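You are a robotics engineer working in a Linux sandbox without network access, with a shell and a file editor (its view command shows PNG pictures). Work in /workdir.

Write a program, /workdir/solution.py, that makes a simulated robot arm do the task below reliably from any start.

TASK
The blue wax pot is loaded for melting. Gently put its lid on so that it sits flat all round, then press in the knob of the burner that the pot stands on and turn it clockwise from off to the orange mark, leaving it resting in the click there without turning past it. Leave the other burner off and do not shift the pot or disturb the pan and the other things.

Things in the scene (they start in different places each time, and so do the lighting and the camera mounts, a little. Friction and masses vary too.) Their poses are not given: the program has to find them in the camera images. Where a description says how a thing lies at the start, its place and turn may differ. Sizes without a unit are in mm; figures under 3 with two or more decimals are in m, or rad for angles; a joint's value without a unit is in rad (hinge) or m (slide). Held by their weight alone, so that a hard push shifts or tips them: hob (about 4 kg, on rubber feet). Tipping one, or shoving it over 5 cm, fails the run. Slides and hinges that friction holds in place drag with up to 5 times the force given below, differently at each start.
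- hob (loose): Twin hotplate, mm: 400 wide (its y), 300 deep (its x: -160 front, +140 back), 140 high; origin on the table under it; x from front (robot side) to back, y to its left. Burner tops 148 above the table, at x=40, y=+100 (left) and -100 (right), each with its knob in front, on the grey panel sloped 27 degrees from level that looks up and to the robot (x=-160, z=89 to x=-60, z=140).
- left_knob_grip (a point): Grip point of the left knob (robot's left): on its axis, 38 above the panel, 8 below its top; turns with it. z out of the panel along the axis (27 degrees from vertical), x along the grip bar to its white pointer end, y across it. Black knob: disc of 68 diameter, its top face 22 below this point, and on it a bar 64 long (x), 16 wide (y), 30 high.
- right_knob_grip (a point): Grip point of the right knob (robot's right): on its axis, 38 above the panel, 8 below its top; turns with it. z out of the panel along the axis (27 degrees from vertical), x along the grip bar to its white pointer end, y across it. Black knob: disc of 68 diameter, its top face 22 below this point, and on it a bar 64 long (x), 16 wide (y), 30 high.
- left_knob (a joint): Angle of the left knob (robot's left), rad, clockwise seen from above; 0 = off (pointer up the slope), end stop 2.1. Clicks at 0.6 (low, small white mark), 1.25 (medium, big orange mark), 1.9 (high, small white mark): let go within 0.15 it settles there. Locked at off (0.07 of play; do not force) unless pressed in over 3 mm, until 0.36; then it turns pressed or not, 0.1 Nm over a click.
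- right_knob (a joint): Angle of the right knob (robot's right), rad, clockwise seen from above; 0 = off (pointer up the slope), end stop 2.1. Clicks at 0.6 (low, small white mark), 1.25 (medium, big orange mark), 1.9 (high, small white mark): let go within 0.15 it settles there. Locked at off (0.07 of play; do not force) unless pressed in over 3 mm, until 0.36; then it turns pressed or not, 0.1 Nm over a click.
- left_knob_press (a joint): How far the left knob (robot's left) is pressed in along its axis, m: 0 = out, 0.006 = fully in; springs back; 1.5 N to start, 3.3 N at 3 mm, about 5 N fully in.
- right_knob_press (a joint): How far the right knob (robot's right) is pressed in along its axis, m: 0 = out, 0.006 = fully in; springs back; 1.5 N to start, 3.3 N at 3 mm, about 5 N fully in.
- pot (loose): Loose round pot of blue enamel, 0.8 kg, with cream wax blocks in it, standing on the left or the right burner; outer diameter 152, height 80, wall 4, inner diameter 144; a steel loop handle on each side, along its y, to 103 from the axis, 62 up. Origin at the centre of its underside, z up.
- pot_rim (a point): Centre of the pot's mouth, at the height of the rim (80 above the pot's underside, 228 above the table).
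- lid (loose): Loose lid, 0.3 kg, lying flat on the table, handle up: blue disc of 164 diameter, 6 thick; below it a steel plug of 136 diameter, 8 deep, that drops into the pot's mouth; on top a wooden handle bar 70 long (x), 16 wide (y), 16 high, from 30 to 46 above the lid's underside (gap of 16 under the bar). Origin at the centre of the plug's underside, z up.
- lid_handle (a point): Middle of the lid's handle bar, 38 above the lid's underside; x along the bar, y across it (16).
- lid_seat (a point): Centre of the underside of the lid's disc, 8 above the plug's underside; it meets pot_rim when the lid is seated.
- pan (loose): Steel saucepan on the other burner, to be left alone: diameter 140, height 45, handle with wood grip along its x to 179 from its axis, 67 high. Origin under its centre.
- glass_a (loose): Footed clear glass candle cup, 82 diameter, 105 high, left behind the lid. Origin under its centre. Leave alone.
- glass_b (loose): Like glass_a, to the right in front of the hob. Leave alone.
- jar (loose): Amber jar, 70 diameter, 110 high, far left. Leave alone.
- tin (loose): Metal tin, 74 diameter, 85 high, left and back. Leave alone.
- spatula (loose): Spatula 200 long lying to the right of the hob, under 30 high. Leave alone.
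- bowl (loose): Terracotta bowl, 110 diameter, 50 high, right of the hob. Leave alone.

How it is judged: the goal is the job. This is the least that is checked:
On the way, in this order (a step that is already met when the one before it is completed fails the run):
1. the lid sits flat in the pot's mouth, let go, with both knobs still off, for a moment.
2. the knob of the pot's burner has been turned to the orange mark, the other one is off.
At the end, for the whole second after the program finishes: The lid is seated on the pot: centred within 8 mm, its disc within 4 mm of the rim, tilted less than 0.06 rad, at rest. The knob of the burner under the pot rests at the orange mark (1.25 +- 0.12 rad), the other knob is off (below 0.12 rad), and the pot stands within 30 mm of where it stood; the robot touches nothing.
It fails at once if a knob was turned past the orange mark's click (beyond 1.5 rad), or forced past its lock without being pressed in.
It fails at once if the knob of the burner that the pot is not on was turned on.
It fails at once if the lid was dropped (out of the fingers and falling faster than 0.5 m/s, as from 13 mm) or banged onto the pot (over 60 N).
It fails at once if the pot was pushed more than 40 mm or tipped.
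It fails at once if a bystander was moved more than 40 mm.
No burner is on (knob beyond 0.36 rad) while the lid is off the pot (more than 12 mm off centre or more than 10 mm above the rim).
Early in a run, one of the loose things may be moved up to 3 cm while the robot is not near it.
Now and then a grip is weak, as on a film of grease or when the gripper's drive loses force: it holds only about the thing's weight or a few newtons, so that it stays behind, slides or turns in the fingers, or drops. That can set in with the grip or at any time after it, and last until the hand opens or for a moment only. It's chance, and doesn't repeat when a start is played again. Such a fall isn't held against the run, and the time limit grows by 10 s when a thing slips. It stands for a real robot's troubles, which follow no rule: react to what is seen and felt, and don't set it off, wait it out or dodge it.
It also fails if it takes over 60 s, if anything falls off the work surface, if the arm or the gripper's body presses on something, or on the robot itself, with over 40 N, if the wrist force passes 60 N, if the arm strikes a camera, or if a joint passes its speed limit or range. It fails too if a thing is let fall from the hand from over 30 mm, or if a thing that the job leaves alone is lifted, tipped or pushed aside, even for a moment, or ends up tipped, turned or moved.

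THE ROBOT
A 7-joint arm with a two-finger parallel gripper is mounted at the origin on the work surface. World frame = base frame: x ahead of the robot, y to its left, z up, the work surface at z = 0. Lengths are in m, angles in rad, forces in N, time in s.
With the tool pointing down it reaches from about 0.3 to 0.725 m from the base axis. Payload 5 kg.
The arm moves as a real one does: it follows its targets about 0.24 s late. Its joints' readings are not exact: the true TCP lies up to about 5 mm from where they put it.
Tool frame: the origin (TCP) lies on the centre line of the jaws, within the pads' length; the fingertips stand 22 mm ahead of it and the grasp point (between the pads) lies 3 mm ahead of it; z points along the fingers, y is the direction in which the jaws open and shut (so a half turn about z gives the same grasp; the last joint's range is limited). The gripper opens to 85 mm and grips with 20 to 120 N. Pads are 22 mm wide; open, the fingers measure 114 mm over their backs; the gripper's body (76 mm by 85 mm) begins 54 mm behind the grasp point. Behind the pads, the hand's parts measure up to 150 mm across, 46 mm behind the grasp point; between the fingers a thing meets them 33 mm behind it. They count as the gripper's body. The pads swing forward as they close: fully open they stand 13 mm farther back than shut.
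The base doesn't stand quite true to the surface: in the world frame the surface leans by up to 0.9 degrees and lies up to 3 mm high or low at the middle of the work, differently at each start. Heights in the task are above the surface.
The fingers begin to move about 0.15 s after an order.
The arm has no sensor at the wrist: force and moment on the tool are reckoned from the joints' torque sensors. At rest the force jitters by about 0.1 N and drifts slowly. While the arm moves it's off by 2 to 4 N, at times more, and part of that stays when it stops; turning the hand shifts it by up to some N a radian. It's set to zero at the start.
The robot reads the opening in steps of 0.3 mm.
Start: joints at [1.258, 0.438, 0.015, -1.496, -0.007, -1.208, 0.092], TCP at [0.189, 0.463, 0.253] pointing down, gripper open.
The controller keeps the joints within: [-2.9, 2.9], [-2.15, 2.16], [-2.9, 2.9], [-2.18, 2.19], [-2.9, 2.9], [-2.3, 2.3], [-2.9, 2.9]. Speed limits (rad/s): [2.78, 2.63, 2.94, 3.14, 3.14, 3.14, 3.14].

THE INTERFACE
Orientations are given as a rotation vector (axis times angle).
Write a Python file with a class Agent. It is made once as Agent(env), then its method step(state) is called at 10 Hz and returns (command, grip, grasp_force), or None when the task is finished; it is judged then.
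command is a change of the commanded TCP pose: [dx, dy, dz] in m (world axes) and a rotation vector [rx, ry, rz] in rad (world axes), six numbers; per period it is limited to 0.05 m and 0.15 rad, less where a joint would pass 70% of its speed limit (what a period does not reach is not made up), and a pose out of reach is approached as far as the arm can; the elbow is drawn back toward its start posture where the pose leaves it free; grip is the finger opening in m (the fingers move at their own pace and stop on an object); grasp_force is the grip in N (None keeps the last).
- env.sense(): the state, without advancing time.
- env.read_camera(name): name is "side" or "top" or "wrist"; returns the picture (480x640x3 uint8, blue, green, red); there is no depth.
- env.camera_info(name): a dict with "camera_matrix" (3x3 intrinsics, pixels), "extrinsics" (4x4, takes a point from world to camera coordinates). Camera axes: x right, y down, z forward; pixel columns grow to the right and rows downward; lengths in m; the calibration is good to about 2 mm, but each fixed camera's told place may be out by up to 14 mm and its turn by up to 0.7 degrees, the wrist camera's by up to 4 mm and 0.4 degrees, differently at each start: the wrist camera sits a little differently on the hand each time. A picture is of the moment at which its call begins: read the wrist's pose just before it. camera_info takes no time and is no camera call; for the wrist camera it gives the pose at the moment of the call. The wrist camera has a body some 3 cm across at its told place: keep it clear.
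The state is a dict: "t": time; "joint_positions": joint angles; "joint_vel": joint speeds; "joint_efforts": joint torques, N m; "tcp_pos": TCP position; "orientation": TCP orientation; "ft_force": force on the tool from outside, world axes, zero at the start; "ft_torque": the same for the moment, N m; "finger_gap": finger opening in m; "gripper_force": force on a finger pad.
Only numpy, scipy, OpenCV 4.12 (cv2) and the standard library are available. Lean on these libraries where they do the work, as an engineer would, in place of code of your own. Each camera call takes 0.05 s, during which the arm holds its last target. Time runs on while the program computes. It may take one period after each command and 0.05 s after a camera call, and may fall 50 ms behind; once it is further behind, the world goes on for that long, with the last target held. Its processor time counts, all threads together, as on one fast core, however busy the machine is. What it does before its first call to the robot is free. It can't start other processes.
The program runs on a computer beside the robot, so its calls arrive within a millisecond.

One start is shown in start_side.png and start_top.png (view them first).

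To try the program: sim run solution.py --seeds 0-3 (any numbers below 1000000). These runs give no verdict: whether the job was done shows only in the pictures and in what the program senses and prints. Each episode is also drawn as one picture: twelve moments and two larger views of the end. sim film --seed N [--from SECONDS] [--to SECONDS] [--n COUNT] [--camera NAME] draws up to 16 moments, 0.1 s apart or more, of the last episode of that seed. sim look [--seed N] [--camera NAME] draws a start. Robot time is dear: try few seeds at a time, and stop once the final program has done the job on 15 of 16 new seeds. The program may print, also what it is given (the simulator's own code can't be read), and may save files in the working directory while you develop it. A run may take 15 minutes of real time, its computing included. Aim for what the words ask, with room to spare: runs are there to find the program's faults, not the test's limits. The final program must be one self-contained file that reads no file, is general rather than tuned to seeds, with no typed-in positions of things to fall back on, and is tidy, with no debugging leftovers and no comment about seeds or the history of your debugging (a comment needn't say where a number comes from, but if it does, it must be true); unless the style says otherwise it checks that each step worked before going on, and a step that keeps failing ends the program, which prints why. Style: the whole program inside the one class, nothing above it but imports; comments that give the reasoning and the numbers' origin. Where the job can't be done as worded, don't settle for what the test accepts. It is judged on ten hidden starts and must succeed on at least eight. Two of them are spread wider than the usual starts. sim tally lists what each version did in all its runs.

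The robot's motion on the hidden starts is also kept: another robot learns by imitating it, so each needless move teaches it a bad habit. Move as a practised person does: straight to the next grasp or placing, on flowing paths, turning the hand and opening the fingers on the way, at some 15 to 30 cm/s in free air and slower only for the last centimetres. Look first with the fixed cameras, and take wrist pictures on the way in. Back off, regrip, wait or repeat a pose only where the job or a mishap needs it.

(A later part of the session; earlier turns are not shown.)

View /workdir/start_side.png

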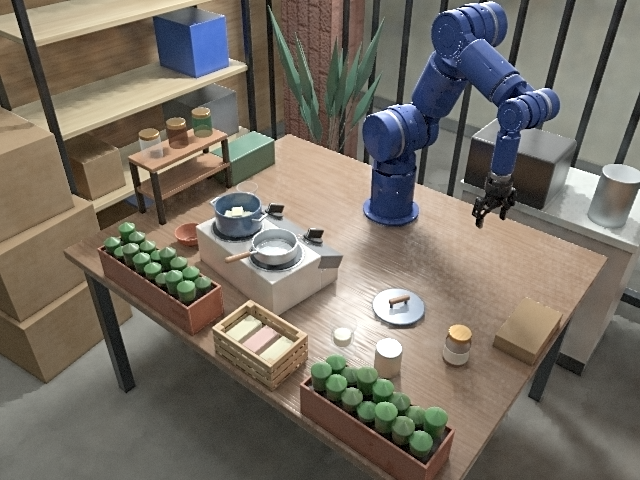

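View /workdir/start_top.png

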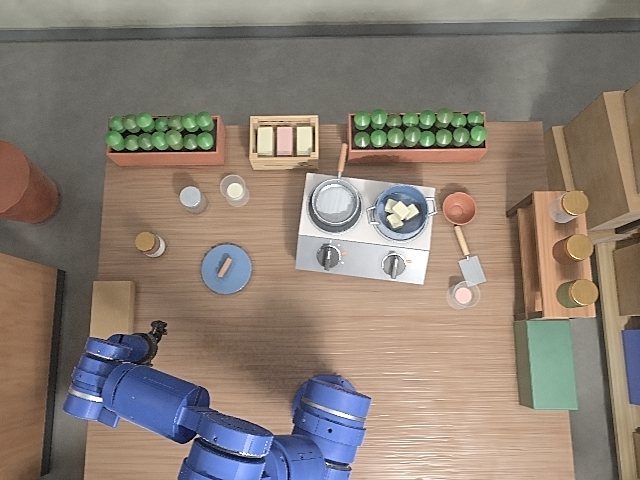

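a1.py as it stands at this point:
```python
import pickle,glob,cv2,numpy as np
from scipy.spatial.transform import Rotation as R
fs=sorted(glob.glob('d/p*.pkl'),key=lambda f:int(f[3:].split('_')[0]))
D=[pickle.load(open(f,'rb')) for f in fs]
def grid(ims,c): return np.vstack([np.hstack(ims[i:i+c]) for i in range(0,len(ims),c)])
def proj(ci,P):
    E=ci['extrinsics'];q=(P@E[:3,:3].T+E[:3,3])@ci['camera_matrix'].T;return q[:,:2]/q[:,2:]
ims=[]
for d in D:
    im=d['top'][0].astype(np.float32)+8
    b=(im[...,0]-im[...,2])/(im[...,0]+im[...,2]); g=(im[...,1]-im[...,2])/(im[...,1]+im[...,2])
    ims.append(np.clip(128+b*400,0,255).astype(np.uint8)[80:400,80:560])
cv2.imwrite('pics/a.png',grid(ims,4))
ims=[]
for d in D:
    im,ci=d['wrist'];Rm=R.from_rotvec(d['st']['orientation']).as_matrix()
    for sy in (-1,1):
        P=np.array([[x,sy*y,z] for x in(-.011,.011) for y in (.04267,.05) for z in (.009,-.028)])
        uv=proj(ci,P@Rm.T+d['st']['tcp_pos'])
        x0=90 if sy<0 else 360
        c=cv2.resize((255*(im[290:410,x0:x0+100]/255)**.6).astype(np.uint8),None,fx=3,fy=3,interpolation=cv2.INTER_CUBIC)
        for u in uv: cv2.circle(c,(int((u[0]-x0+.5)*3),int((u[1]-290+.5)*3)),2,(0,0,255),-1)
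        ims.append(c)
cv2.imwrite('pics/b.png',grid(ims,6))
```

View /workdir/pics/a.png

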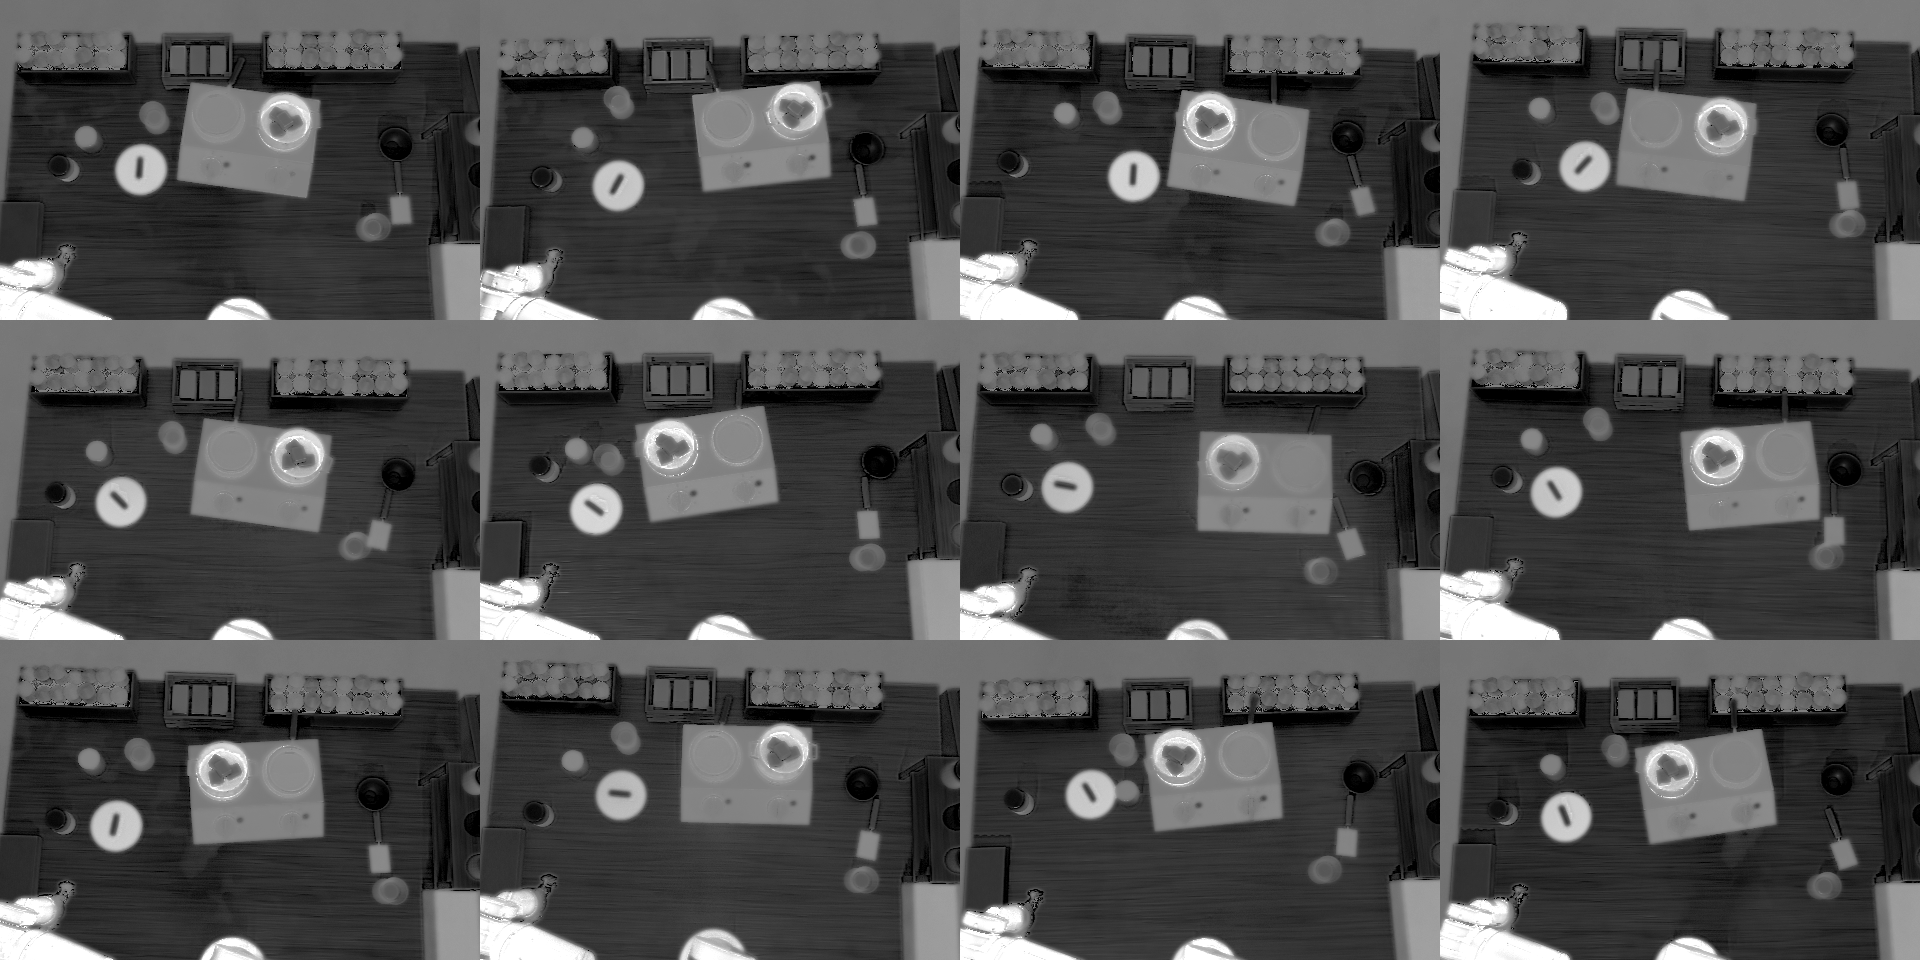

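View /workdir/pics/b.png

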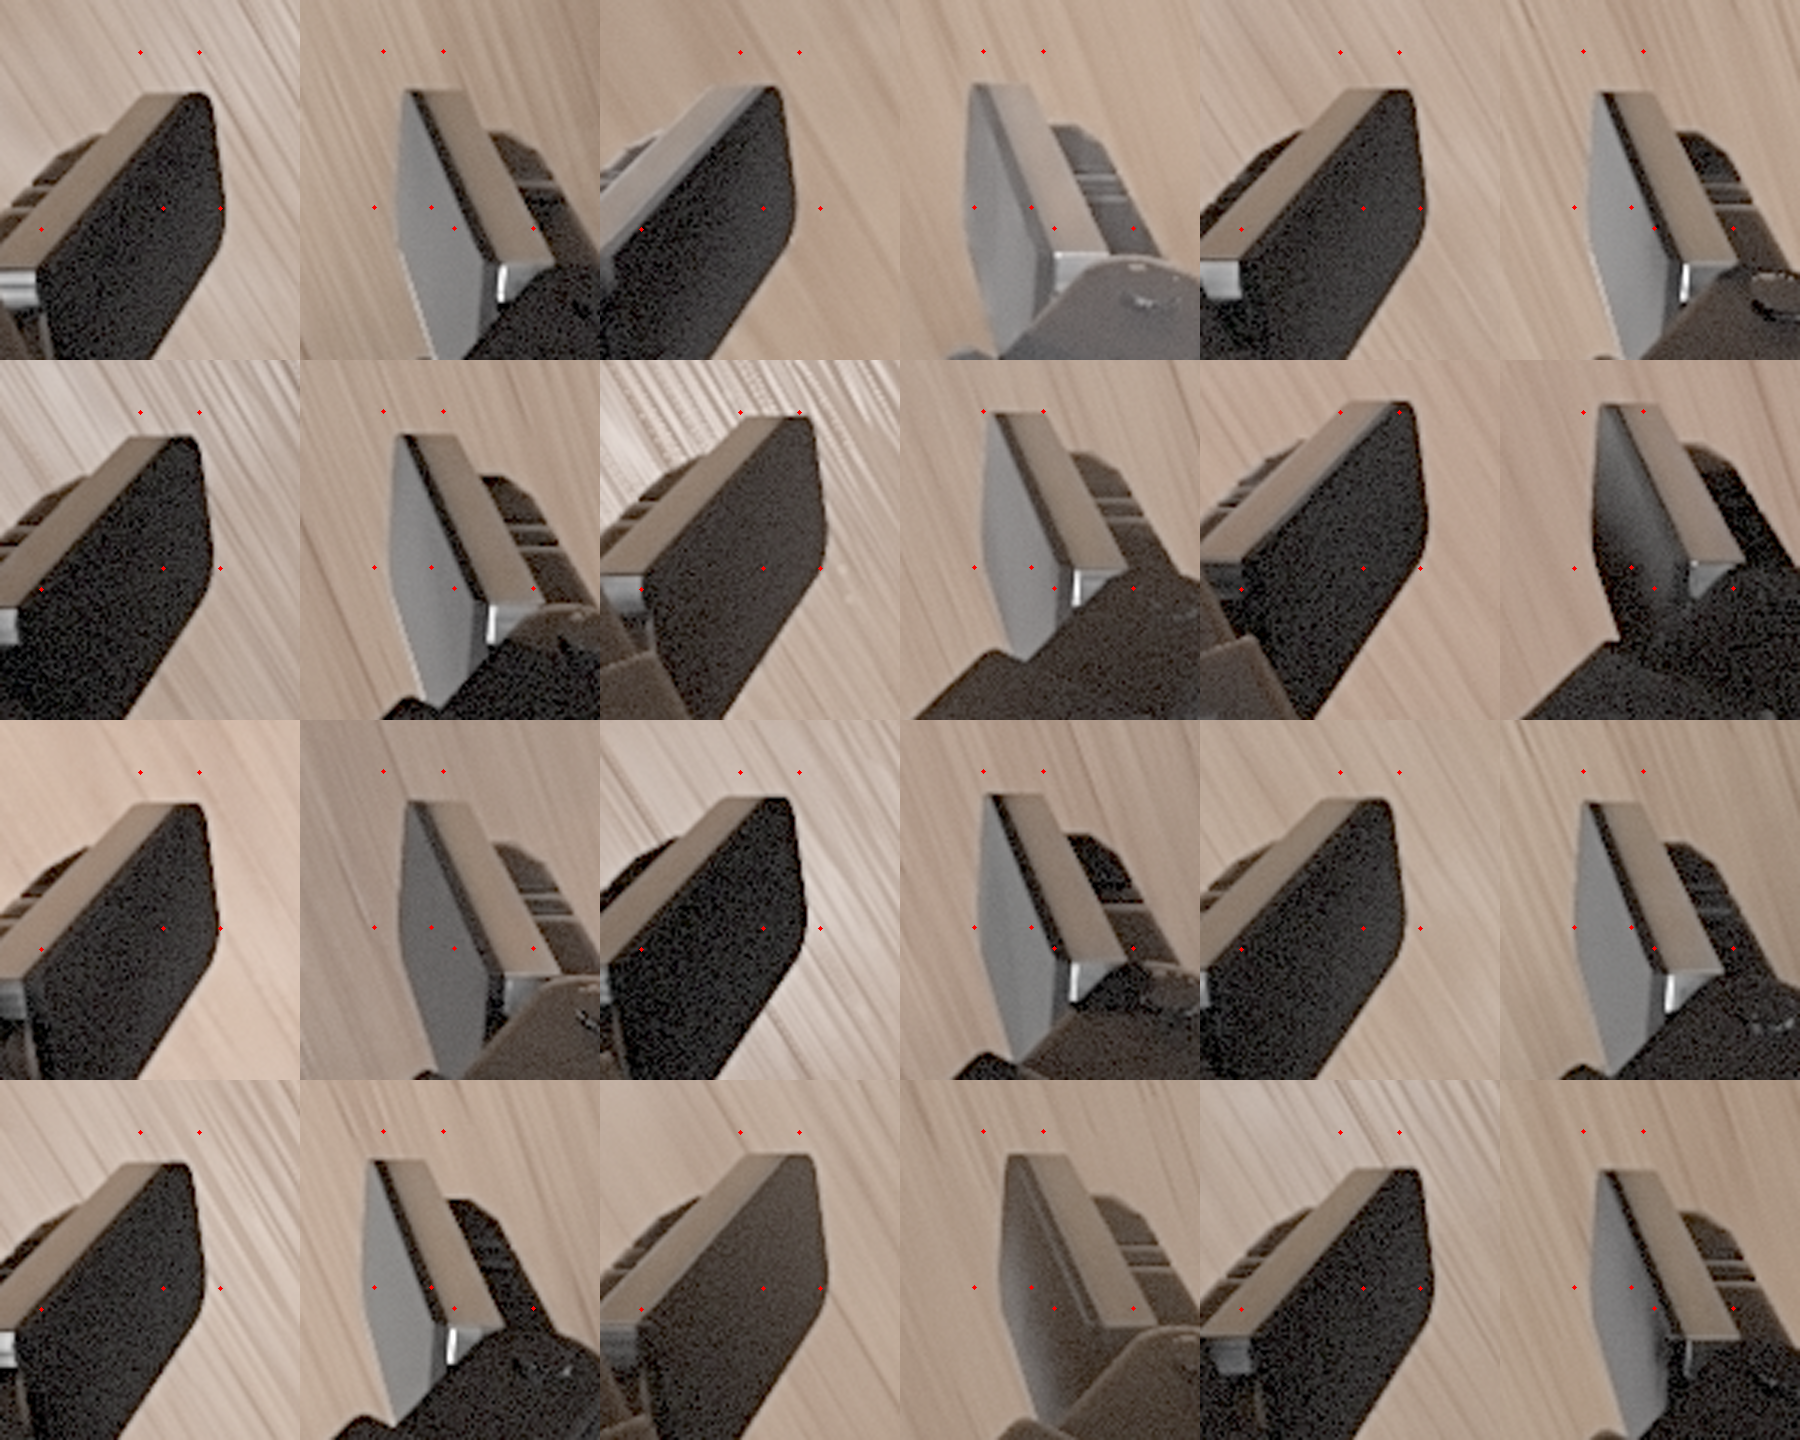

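```bash
cd /workdir; cat > base.py <<'E'
import cv2
import numpy as np
from scipy.optimize import least_squares
from scipy.spatial.transform import Rotation as Rot
from types import SimpleNamespace as NS
class B:
    def view(self,image,info):
        E=np.array(info['extrinsics']);K=np.array(info['camera_matrix'])
        f=image.astype(np.float32)
        return NS(bgr=f,blue=(f[...,0]-f[...,2])/(f[...,0]+f[...,2]+16),P=K@E[:3],E=E,K=K)
    @staticmethod
    def project(P,pts):
        q=pts@P[:,:3].T+P[:,3]; return q[:,:2]/q[:,2:]
    def plan(self,v,layer,origin,half,res,axes=np.eye(3)):
        n=int(round(half/res))
        M=np.eye(4)[:,[0,1,3]];M[:3,:2]=axes[:,:2]*res;M[:3,2]=origin-n*res*(axes[:,0]+axes[:,1])
        return cv2.warpPerspective(layer,v.P@M,(2*n+1,2*n+1),flags=cv2.INTER_LINEAR|cv2.WARP_INVERSE_MAP),M[:3]
    def edges(self,P,layer,pts,out,reach):
        uv=self.project(P,pts)
E
cat > a2.py <<'E'
import pickle,glob,cv2,numpy as np
from base import *
fs=sorted(glob.glob('d/p*.pkl'),key=lambda f:int(f[3:].split('_')[0]))
D=[pickle.load(open(f,'rb')) for f in fs]
np.set_printoptions(precision=2,suppress=True,linewidth=150)
b=B()
def grid(ims,c): return np.vstack([np.hstack(ims[i:i+c]) for i in range(0,len(ims),c)])
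def seg(a,c,n): return np.linspace(a,c,n), np.tile(np.subtract(c,a),(n,1))
for tip in(.009,.006,.004):
  out=[];ims=[]
  for d in D:
    im,ci=d['wrist'];T=np.eye(4);T[:3,:3]=Rot.from_rotvec(d['st']['orientation']).as_matrix();T[:3,3]=d['st']['tcp_pos']
    v=b.view(im,ci);P=v.P@T;g=d['st']['finger_gap']/2
    S=[]
    for s in(-1,1):
        S+=[seg([.007,s*g,tip],[-.007,s*g,tip],10),seg([-.011,s*g,tip-.004],[-.011,s*g,tip-.016],12),seg([.011,s*(g+.001),tip],[.011,s*(g+.005),tip],6)]
    pts=np.vstack([s[0] for s in S]);tan=np.vstack([s[1] for s in S])
    L=cv2.GaussianBlur(np.log(v.bgr+20),(0,0),.8)
    gx=cv2.Sobel(L,-1,1,0)/8;gy=cv2.Sobel(L,-1,0,1)/8
    uv=b.project(P,pts);t=b.project(P,pts+tan*.01)-uv;t/=np.linalg.norm(t,axis=1)[:,None];n=np.c_[-t[:,1],t[:,0]]
    G=np.stack(np.meshgrid(*[np.arange(-.007,.0071,.0005)]*3),-1).reshape(-1,3)
    U=b.project(P,(pts[None]+G[:,None]).reshape(-1,3)).reshape(len(G),-1,2).astype(np.float32)
    a=cv2.remap(gx,U,None,1)*n[None,:,0,None]+cv2.remap(gy,U,None,1)*n[None,:,1,None]
    sc=np.sqrt(np.linalg.norm(a,axis=2)).mean(1);k=sc.argmax();out.append(np.r_[G[k]*1000,sc[k]])
    for x0 in (90,360):
        c=cv2.resize((255*(im[290:410,x0:x0+100]/255)**.6).astype(np.uint8),None,fx=3,fy=3,interpolation=cv2.INTER_CUBIC)
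        for u in U[k]: cv2.circle(c,(int((u[0]-x0+.5)*3),int((u[1]-290+.5)*3)),1,(0,0,255),-1)
        ims.append(c)
  out=np.array(out);print(tip,out.T,out.mean(0),out.std(0))
cv2.imwrite('pics/b.png',grid(ims,6))
E
python3 a2.py
```

View /workdir/pics/b.png

```text
0.009 [[-1.   -1.5  -2.    1.    1.    3.5   0.5  -0.   -0.   -2.    0.5  -2.5 ]
 [ 2.5  -2.    1.5   1.    1.    2.    2.   -0.5  -0.5  -1.5   2.5   2.  ]
 [-4.   -2.   -1.   -3.5   1.5  -0.   -4.5  -2.   -2.   -0.   -2.5  -0.  ]
 [ 0.53  0.52  0.52  0.58  0.53  0.71  0.64  0.61  0.54  0.58  0.58  0.57]] [-0.21  0.83 -1.67  0.58] [1.63 1.5  1.75 0.05]
0.006 [[-1.   -1.5  -2.    1.    1.    3.5   0.5  -0.   -0.   -2.    0.5  -2.5 ]
 [ 2.5  -2.    1.5   1.    1.    2.    2.   -0.5  -0.5  -1.5   2.5   2.  ]
 [-1.    1.    2.   -0.5   4.5   3.   -1.5   1.    1.    3.    0.5   3.  ]
 [ 0.53  0.52  0.52  0.58  0.53  0.71  0.64  0.61  0.54  0.58  0.58  0.57]] [-0.21  0.83  1.33  0.58] [1.63 1.5  1.75 0.05]
0.004 [[-1.   -1.5   5.5   1.    1.    3.5   0.5  -0.   -0.   -2.    0.5  -2.5 ]
 [ 2.5  -2.    6.5   1.    1.    2.    2.   -0.5  -0.5  -1.5   2.5   2.  ]
 [ 1.    3.   -7.    1.5   6.5   5.    0.5   3.    3.    5.    2.5   5.  ]
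 [ 0.53  0.52  0.53  0.58  0.53  0.71  0.64  0.61  0.54  0.58  0.58  0.57]] [0.42 1.25 2.42 0.58] [2.17 2.17 3.33 0.05]
```

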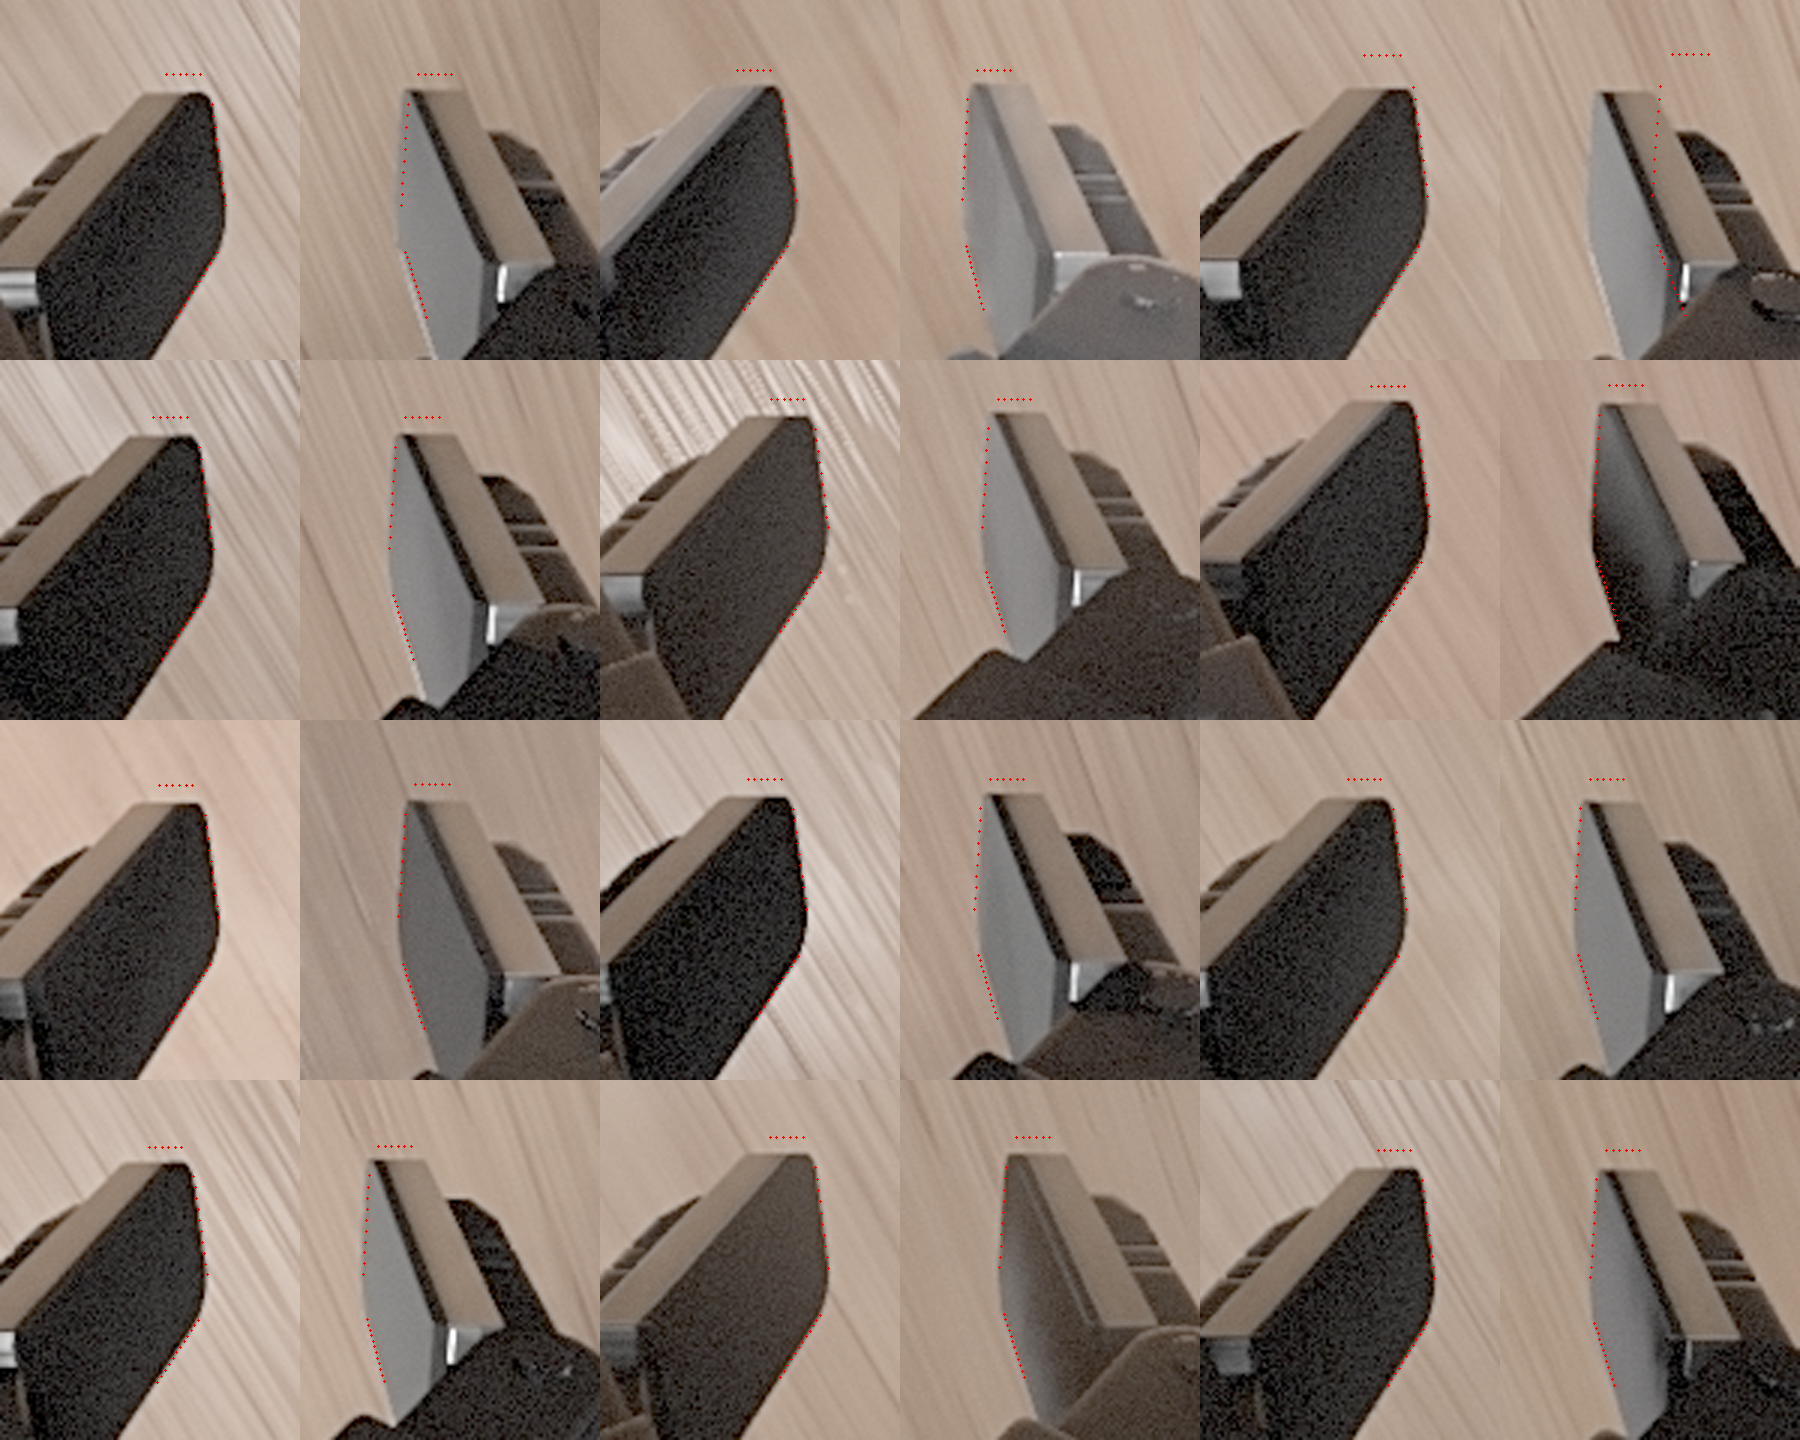

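```bash
cd /workdir; cat > v0.py <<'E'
import os, pickle
from types import SimpleNamespace
import cv2
import numpy as np
from scipy.interpolate import BSpline
from scipy.optimize import least_squares
from scipy.spatial.transform import Rotation as Rot

class Agent:
    UP=np.array([0,0,1.])
    def __init__(self, env):
        self.env=env; self.shift=np.zeros(3); self.grip=.085; self.force=60
        self.job=self.run(); self.log=[]; self.pics=[]; self.tag=''
    def step(self,state):
        self.state=state
        c=next(self.job,None)
        if c is None:
            pickle.dump((self.log,self.pics),open('/workdir/d/r%s.pkl'%self.id,'wb')); print(self.id); return None
        self.log.append((self.tag,state,self.pos.copy(),self.rot.as_rotvec()))
        return c,self.grip,self.force
    def look(self,name):
        info=self.env.camera_info(name);st=self.env.sense()
        im=self.env.read_camera(name)
        self.pics.append((self.tag,name,im,info,st))
        return self.view(name,im,info,st)
    def view(self,name,im,info,st):
        E=np.array(info['extrinsics']);K=np.array(info['camera_matrix'])
        rot=Rot.from_rotvec(st['orientation'])
        if name=='wrist': E[:3,3]+=E[:3,:3]@rot.apply(self.shift)
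        f=im.astype(np.float32)
        return SimpleNamespace(bgr=f,blue=(f[...,0]-f[...,2])/(f[...,0]+f[...,2]+16),P=K@E[:3],eye=-E[:3,:3].T@E[:3,3],rot=rot,tcp=st['tcp_pos'])
    @staticmethod
    def project(v,pts):
        q=pts@v.P[:,:3].T+v.P[:,3]; return q[...,:2]/q[...,2:]
    def plan(self,v,layer,origin,half,res,axes=np.eye(3)):
        n=int(round(half/res))
        M=np.eye(4)[:,[0,1,3]];M[:3,:2]=axes[:,:2]*res;M[:3,2]=origin-n*res*(axes[:,0]+axes[:,1])
        return cv2.warpPerspective(layer,v.P@M,(2*n+1,2*n+1),flags=cv2.INTER_LINEAR|cv2.WARP_INVERSE_MAP),M[:3]
    def calibrate(self,v,gap):
        g=gap/2;tip=.008
        segs=[]
        for s in(-1,1):
            segs+=[([.007,s*g,tip],[-.007,s*g,tip],10),([-.011,s*g,tip-.004],[-.011,s*g,tip-.016],12),([.0091,s*(g+.001),tip],[.0091,s*(g+.005),tip],6)]
        pts=v.tcp+v.rot.apply(np.vstack([np.linspace(*s) for s in segs]))
        tan=v.rot.apply(np.vstack([np.tile(np.subtract(b,a),(n,1)) for a,b,n in segs]))
        t=self.project(v,pts+.01*tan)-self.project(v,pts);t/=np.linalg.norm(t,axis=1)[:,None]
        L=cv2.GaussianBlur(np.log(v.bgr+20),(0,0),.8)
        gx=cv2.Sobel(L,-1,1,0);gy=cv2.Sobel(L,-1,0,1)
        best=np.zeros(3)
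        for res,n in((.0007,8),(.0002,4)):
            G=best+res*np.mgrid[-n:n+1,-n:n+1,-n:n+1].reshape(3,-1).T
            U=self.project(v,pts+v.rot.apply(G)[:,None]).astype(np.float32)
            a=cv2.remap(gx,U,None,1)*t[:,1,None]-cv2.remap(gy,U,None,1)*t[:,0,None]
            best=G[np.sqrt(np.linalg.norm(a,axis=2)).mean(1).argmax()]
        return best
    def ring(self,v,layer,near,half,radius,axes=np.eye(3),res=.002):
        im,M=self.plan(v,layer,near,half+radius+4*res,res,axes)
        n=int(radius/res)+4;r=np.hypot(*np.mgrid[-n:n+1,-n:n+1])-radius/res
        k=(-np.sign(r)*(abs(r)<3)).astype(np.float32);k[k>0]/=(k>0).sum();k[k<0]/=(k<0).sum()
        _,s,_,(i,j)=cv2.minMaxLoc(cv2.matchTemplate(im,k,cv2.TM_CCORR))
        return M@[i+n,j+n,1],s
    def find_hob(self,v):
        res=.005
        im,M=self.plan(v,np.clip((v.blue+.09)/.05,-1,1),np.array([.5,0,.135]),.6,res)
        best=(-1e9,)
        n=60;y,x=np.mgrid[-n:n+1,-n:n+1]*res
        for yaw in np.arange(-.7,.71,.035):
            c,s=np.cos(yaw),np.sin(yaw)
            d=np.maximum(abs(c*x+s*y+.01)-.15,abs(c*y-s*x)-.2)
            k=(-np.sign(d)*(abs(d)<.03)).astype(np.float32)
            _,sc,_,(i,j)=cv2.minMaxLoc(cv2.matchTemplate(im,k,cv2.TM_CCORR))
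            if sc>best[0]: best=(sc,M@[i+n,j+n,1]*[1,1,0],yaw)
        return best[1:]
    def bar_yaw(self,v,c):
        im,M=self.plan(v,v.blue,c+[0,0,.030],.05,.001)
        m=(im<0).astype(np.uint8);mo=cv2.moments(m)
        return .5*np.arctan2(2*mo['mu11'],mo['mu20']-mo['mu02'])
    def go(self,p,r):
        c=np.r_[p-self.pos,(r*self.rot.inv()).as_rotvec()];self.pos,self.rot=np.array(p),r;return c
    def down(self,yaw): return Rot.from_euler('z',yaw)*Rot.from_euler('x',np.pi)
    def glide(self,pts,rot,T,every=0):
        pts=np.vstack([self.pos,pts]);k=min(3,len(pts)-1)
        sp=BSpline(np.r_[[0]*k,np.linspace(0,1,len(pts)-k+1),[1]*k],pts,k)
        r0=self.rot;w=(rot*r0.inv()).as_rotvec();n=int(T*10)
        for i in range(1,n+1):
            if every and i%every==0:self.look('wrist')
            s=.5-.5*np.cos(np.pi*i/n)
            yield self.go(sp(s),Rot.from_rotvec(w*min(1,s*1.3))*r0)
    def hold(self,n):
        for _ in range(n): yield self.go(self.pos,self.rot)
    def run(self):
        self.pos=self.state['tcp_pos'].copy();self.rot=Rot.from_rotvec(self.state['orientation'])
        top=self.look('top');self.id='%04d'%(top.eye[0]*1e4)
        self.shift=self.calibrate(self.look('wrist'),self.state['finger_gap']);print(self.shift)
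        hob,yaw=self.find_hob(top);H=Rot.from_euler('z',yaw)
        bl=lambda v:np.clip((v.blue-.09)/.05,-1,1)
        pots=[self.ring(top,bl(top),hob+H.apply([.04,s*.1,.228]),.04,.076) for s in(1,-1)]
        side=1 if pots[0][1]>pots[1][1] else -1
        pot=pots[side<0][0]
        lid,s=self.ring(top,bl(top),np.array([.5,.35,.014]),.2,.082)
        by=(self.bar_yaw(top,lid)-.8+np.pi/2)%np.pi+.8-np.pi/2
        print(hob,yaw,pots,lid,s,by)
        self.grip=.05;self.tag='tolid'
        yield from self.glide([lid+[0,0,.2],lid+[0,0,.09]],self.down(by),2,2)
        yield from self.hold(4)
        v=self.look('wrist');l2,s=self.ring(v,bl(v),lid,.04,.082,res=.001);print(l2-lid,s)
        pot=pot+l2-lid;hob=hob+l2-lid
        self.tag='down'
        yield from self.glide([l2+[0,0,.05],l2+[0,0,.028]],self.rot,1,3)
        yield from self.hold(3);self.grip=0;self.tag='close'
        yield from self.hold(8);self.look('wrist');self.tag='carry'
        z=.3
        yield from self.glide([[*l2[:2],.15],[*l2[:2],z],[*(l2[:2]+pot[:2])/2,z],[*pot[:2],z],[*pot[:2],.28]],self.down(0),3,2)
        yield from self.hold(5);self.look('wrist');self.look('side');self.look('top');self.tag='lower'
        f0=self.state['ft_force'][2]
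        while self.state['ft_force'][2]-f0<5 and self.pos[2]>.24: yield self.go(self.pos-[0,0,.0015],self.rot)
        self.tag='rest'
        yield from self.hold(6);self.look('wrist');self.grip=.04;self.tag='open'
        yield from self.hold(6)
        K=H*Rot.from_euler('y',-np.arctan2(51,100));ax=K.apply(self.UP)
        knob=hob+H.apply([-.11,side*.1,.1145])+.038*ax;self.tag='toknob'
        yield from self.glide([self.pos+[0,0,.06],knob+ax*.19,knob+ax*.05],K*self.down(0),2,2)
        yield from self.hold(5);self.look('wrist');self.tag='spin'
        yield from self.glide([self.pos],K*self.down(-1.25),1.5,5)
        yield from self.hold(5);self.look('wrist')
E
sim run v0.py --seeds 0,5 ; ls d pics
```

```text
seed 0: ran (19.02 s, 0.07 s of it while the program computed)
  peaks (forces smoothed over 0.04 s; joint_speed as a share of its limit): {'wrist_N': 53.62, 'joint_speed': 0.35}
  printed:
    [-0.0015  0.0023 -0.0027]
    [ 0.6   -0.035  0.   ] -0.1749999999999995 [(array([0.64679988, 0.05850833, 0.228     ]), 0.004578384570777416), (array([ 0.62597825, -0.13443698,  0.228     ]), 0.8666874170303345)] [0.524 0.316 0.014] 0.8411737680435181 -0.05177887778994417
    [-0.018 -0.002  0.   ] 0.9218039512634277
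    2208
seed 5: ran (20.35 s, 0.1 s of it while the program computed)
  peaks (forces smoothed over 0.04 s; joint_speed as a share of its limit): {'wrist_N': 34.05, 'joint_speed': 0.47}
  printed:
    [0.0032 0.0018 0.0013]
    [0.575 0.035 0.   ] 0.1400000000000008 [(array([0.59865433, 0.13960332, 0.228     ]), 1.0068861246109009), (array([ 0.61056295, -0.05243988,  0.228     ]), 0.3044285774230957)] [0.448 0.396 0.014] 1.037288784980774 0.9291167925235086
    [-0.008  0.     0.   ] 0.9571785926818848
    2076
seed 0 drawn, picture: /workdir/pics/film_14_0.png
seed 5 drawn, picture: /workdir/pics/film_14_5.png
2 run
d:
p0_884.pkl
p10_1996.pkl
p11_2002.pkl
p1_1025.pkl
p2_1029.pkl
p3_1030.pkl
p4_1032.pkl
p5_1512.pkl
p6_1515.pkl
p7_1518.pkl
p8_1521.pkl
p9_1999.pkl
r2076.pkl
r2208.pkl

pics:
a.png
b.png
film_14_0.png
film_14_5.png
look_1.png
look_2.png
side.png
top.png
wrist.png
```

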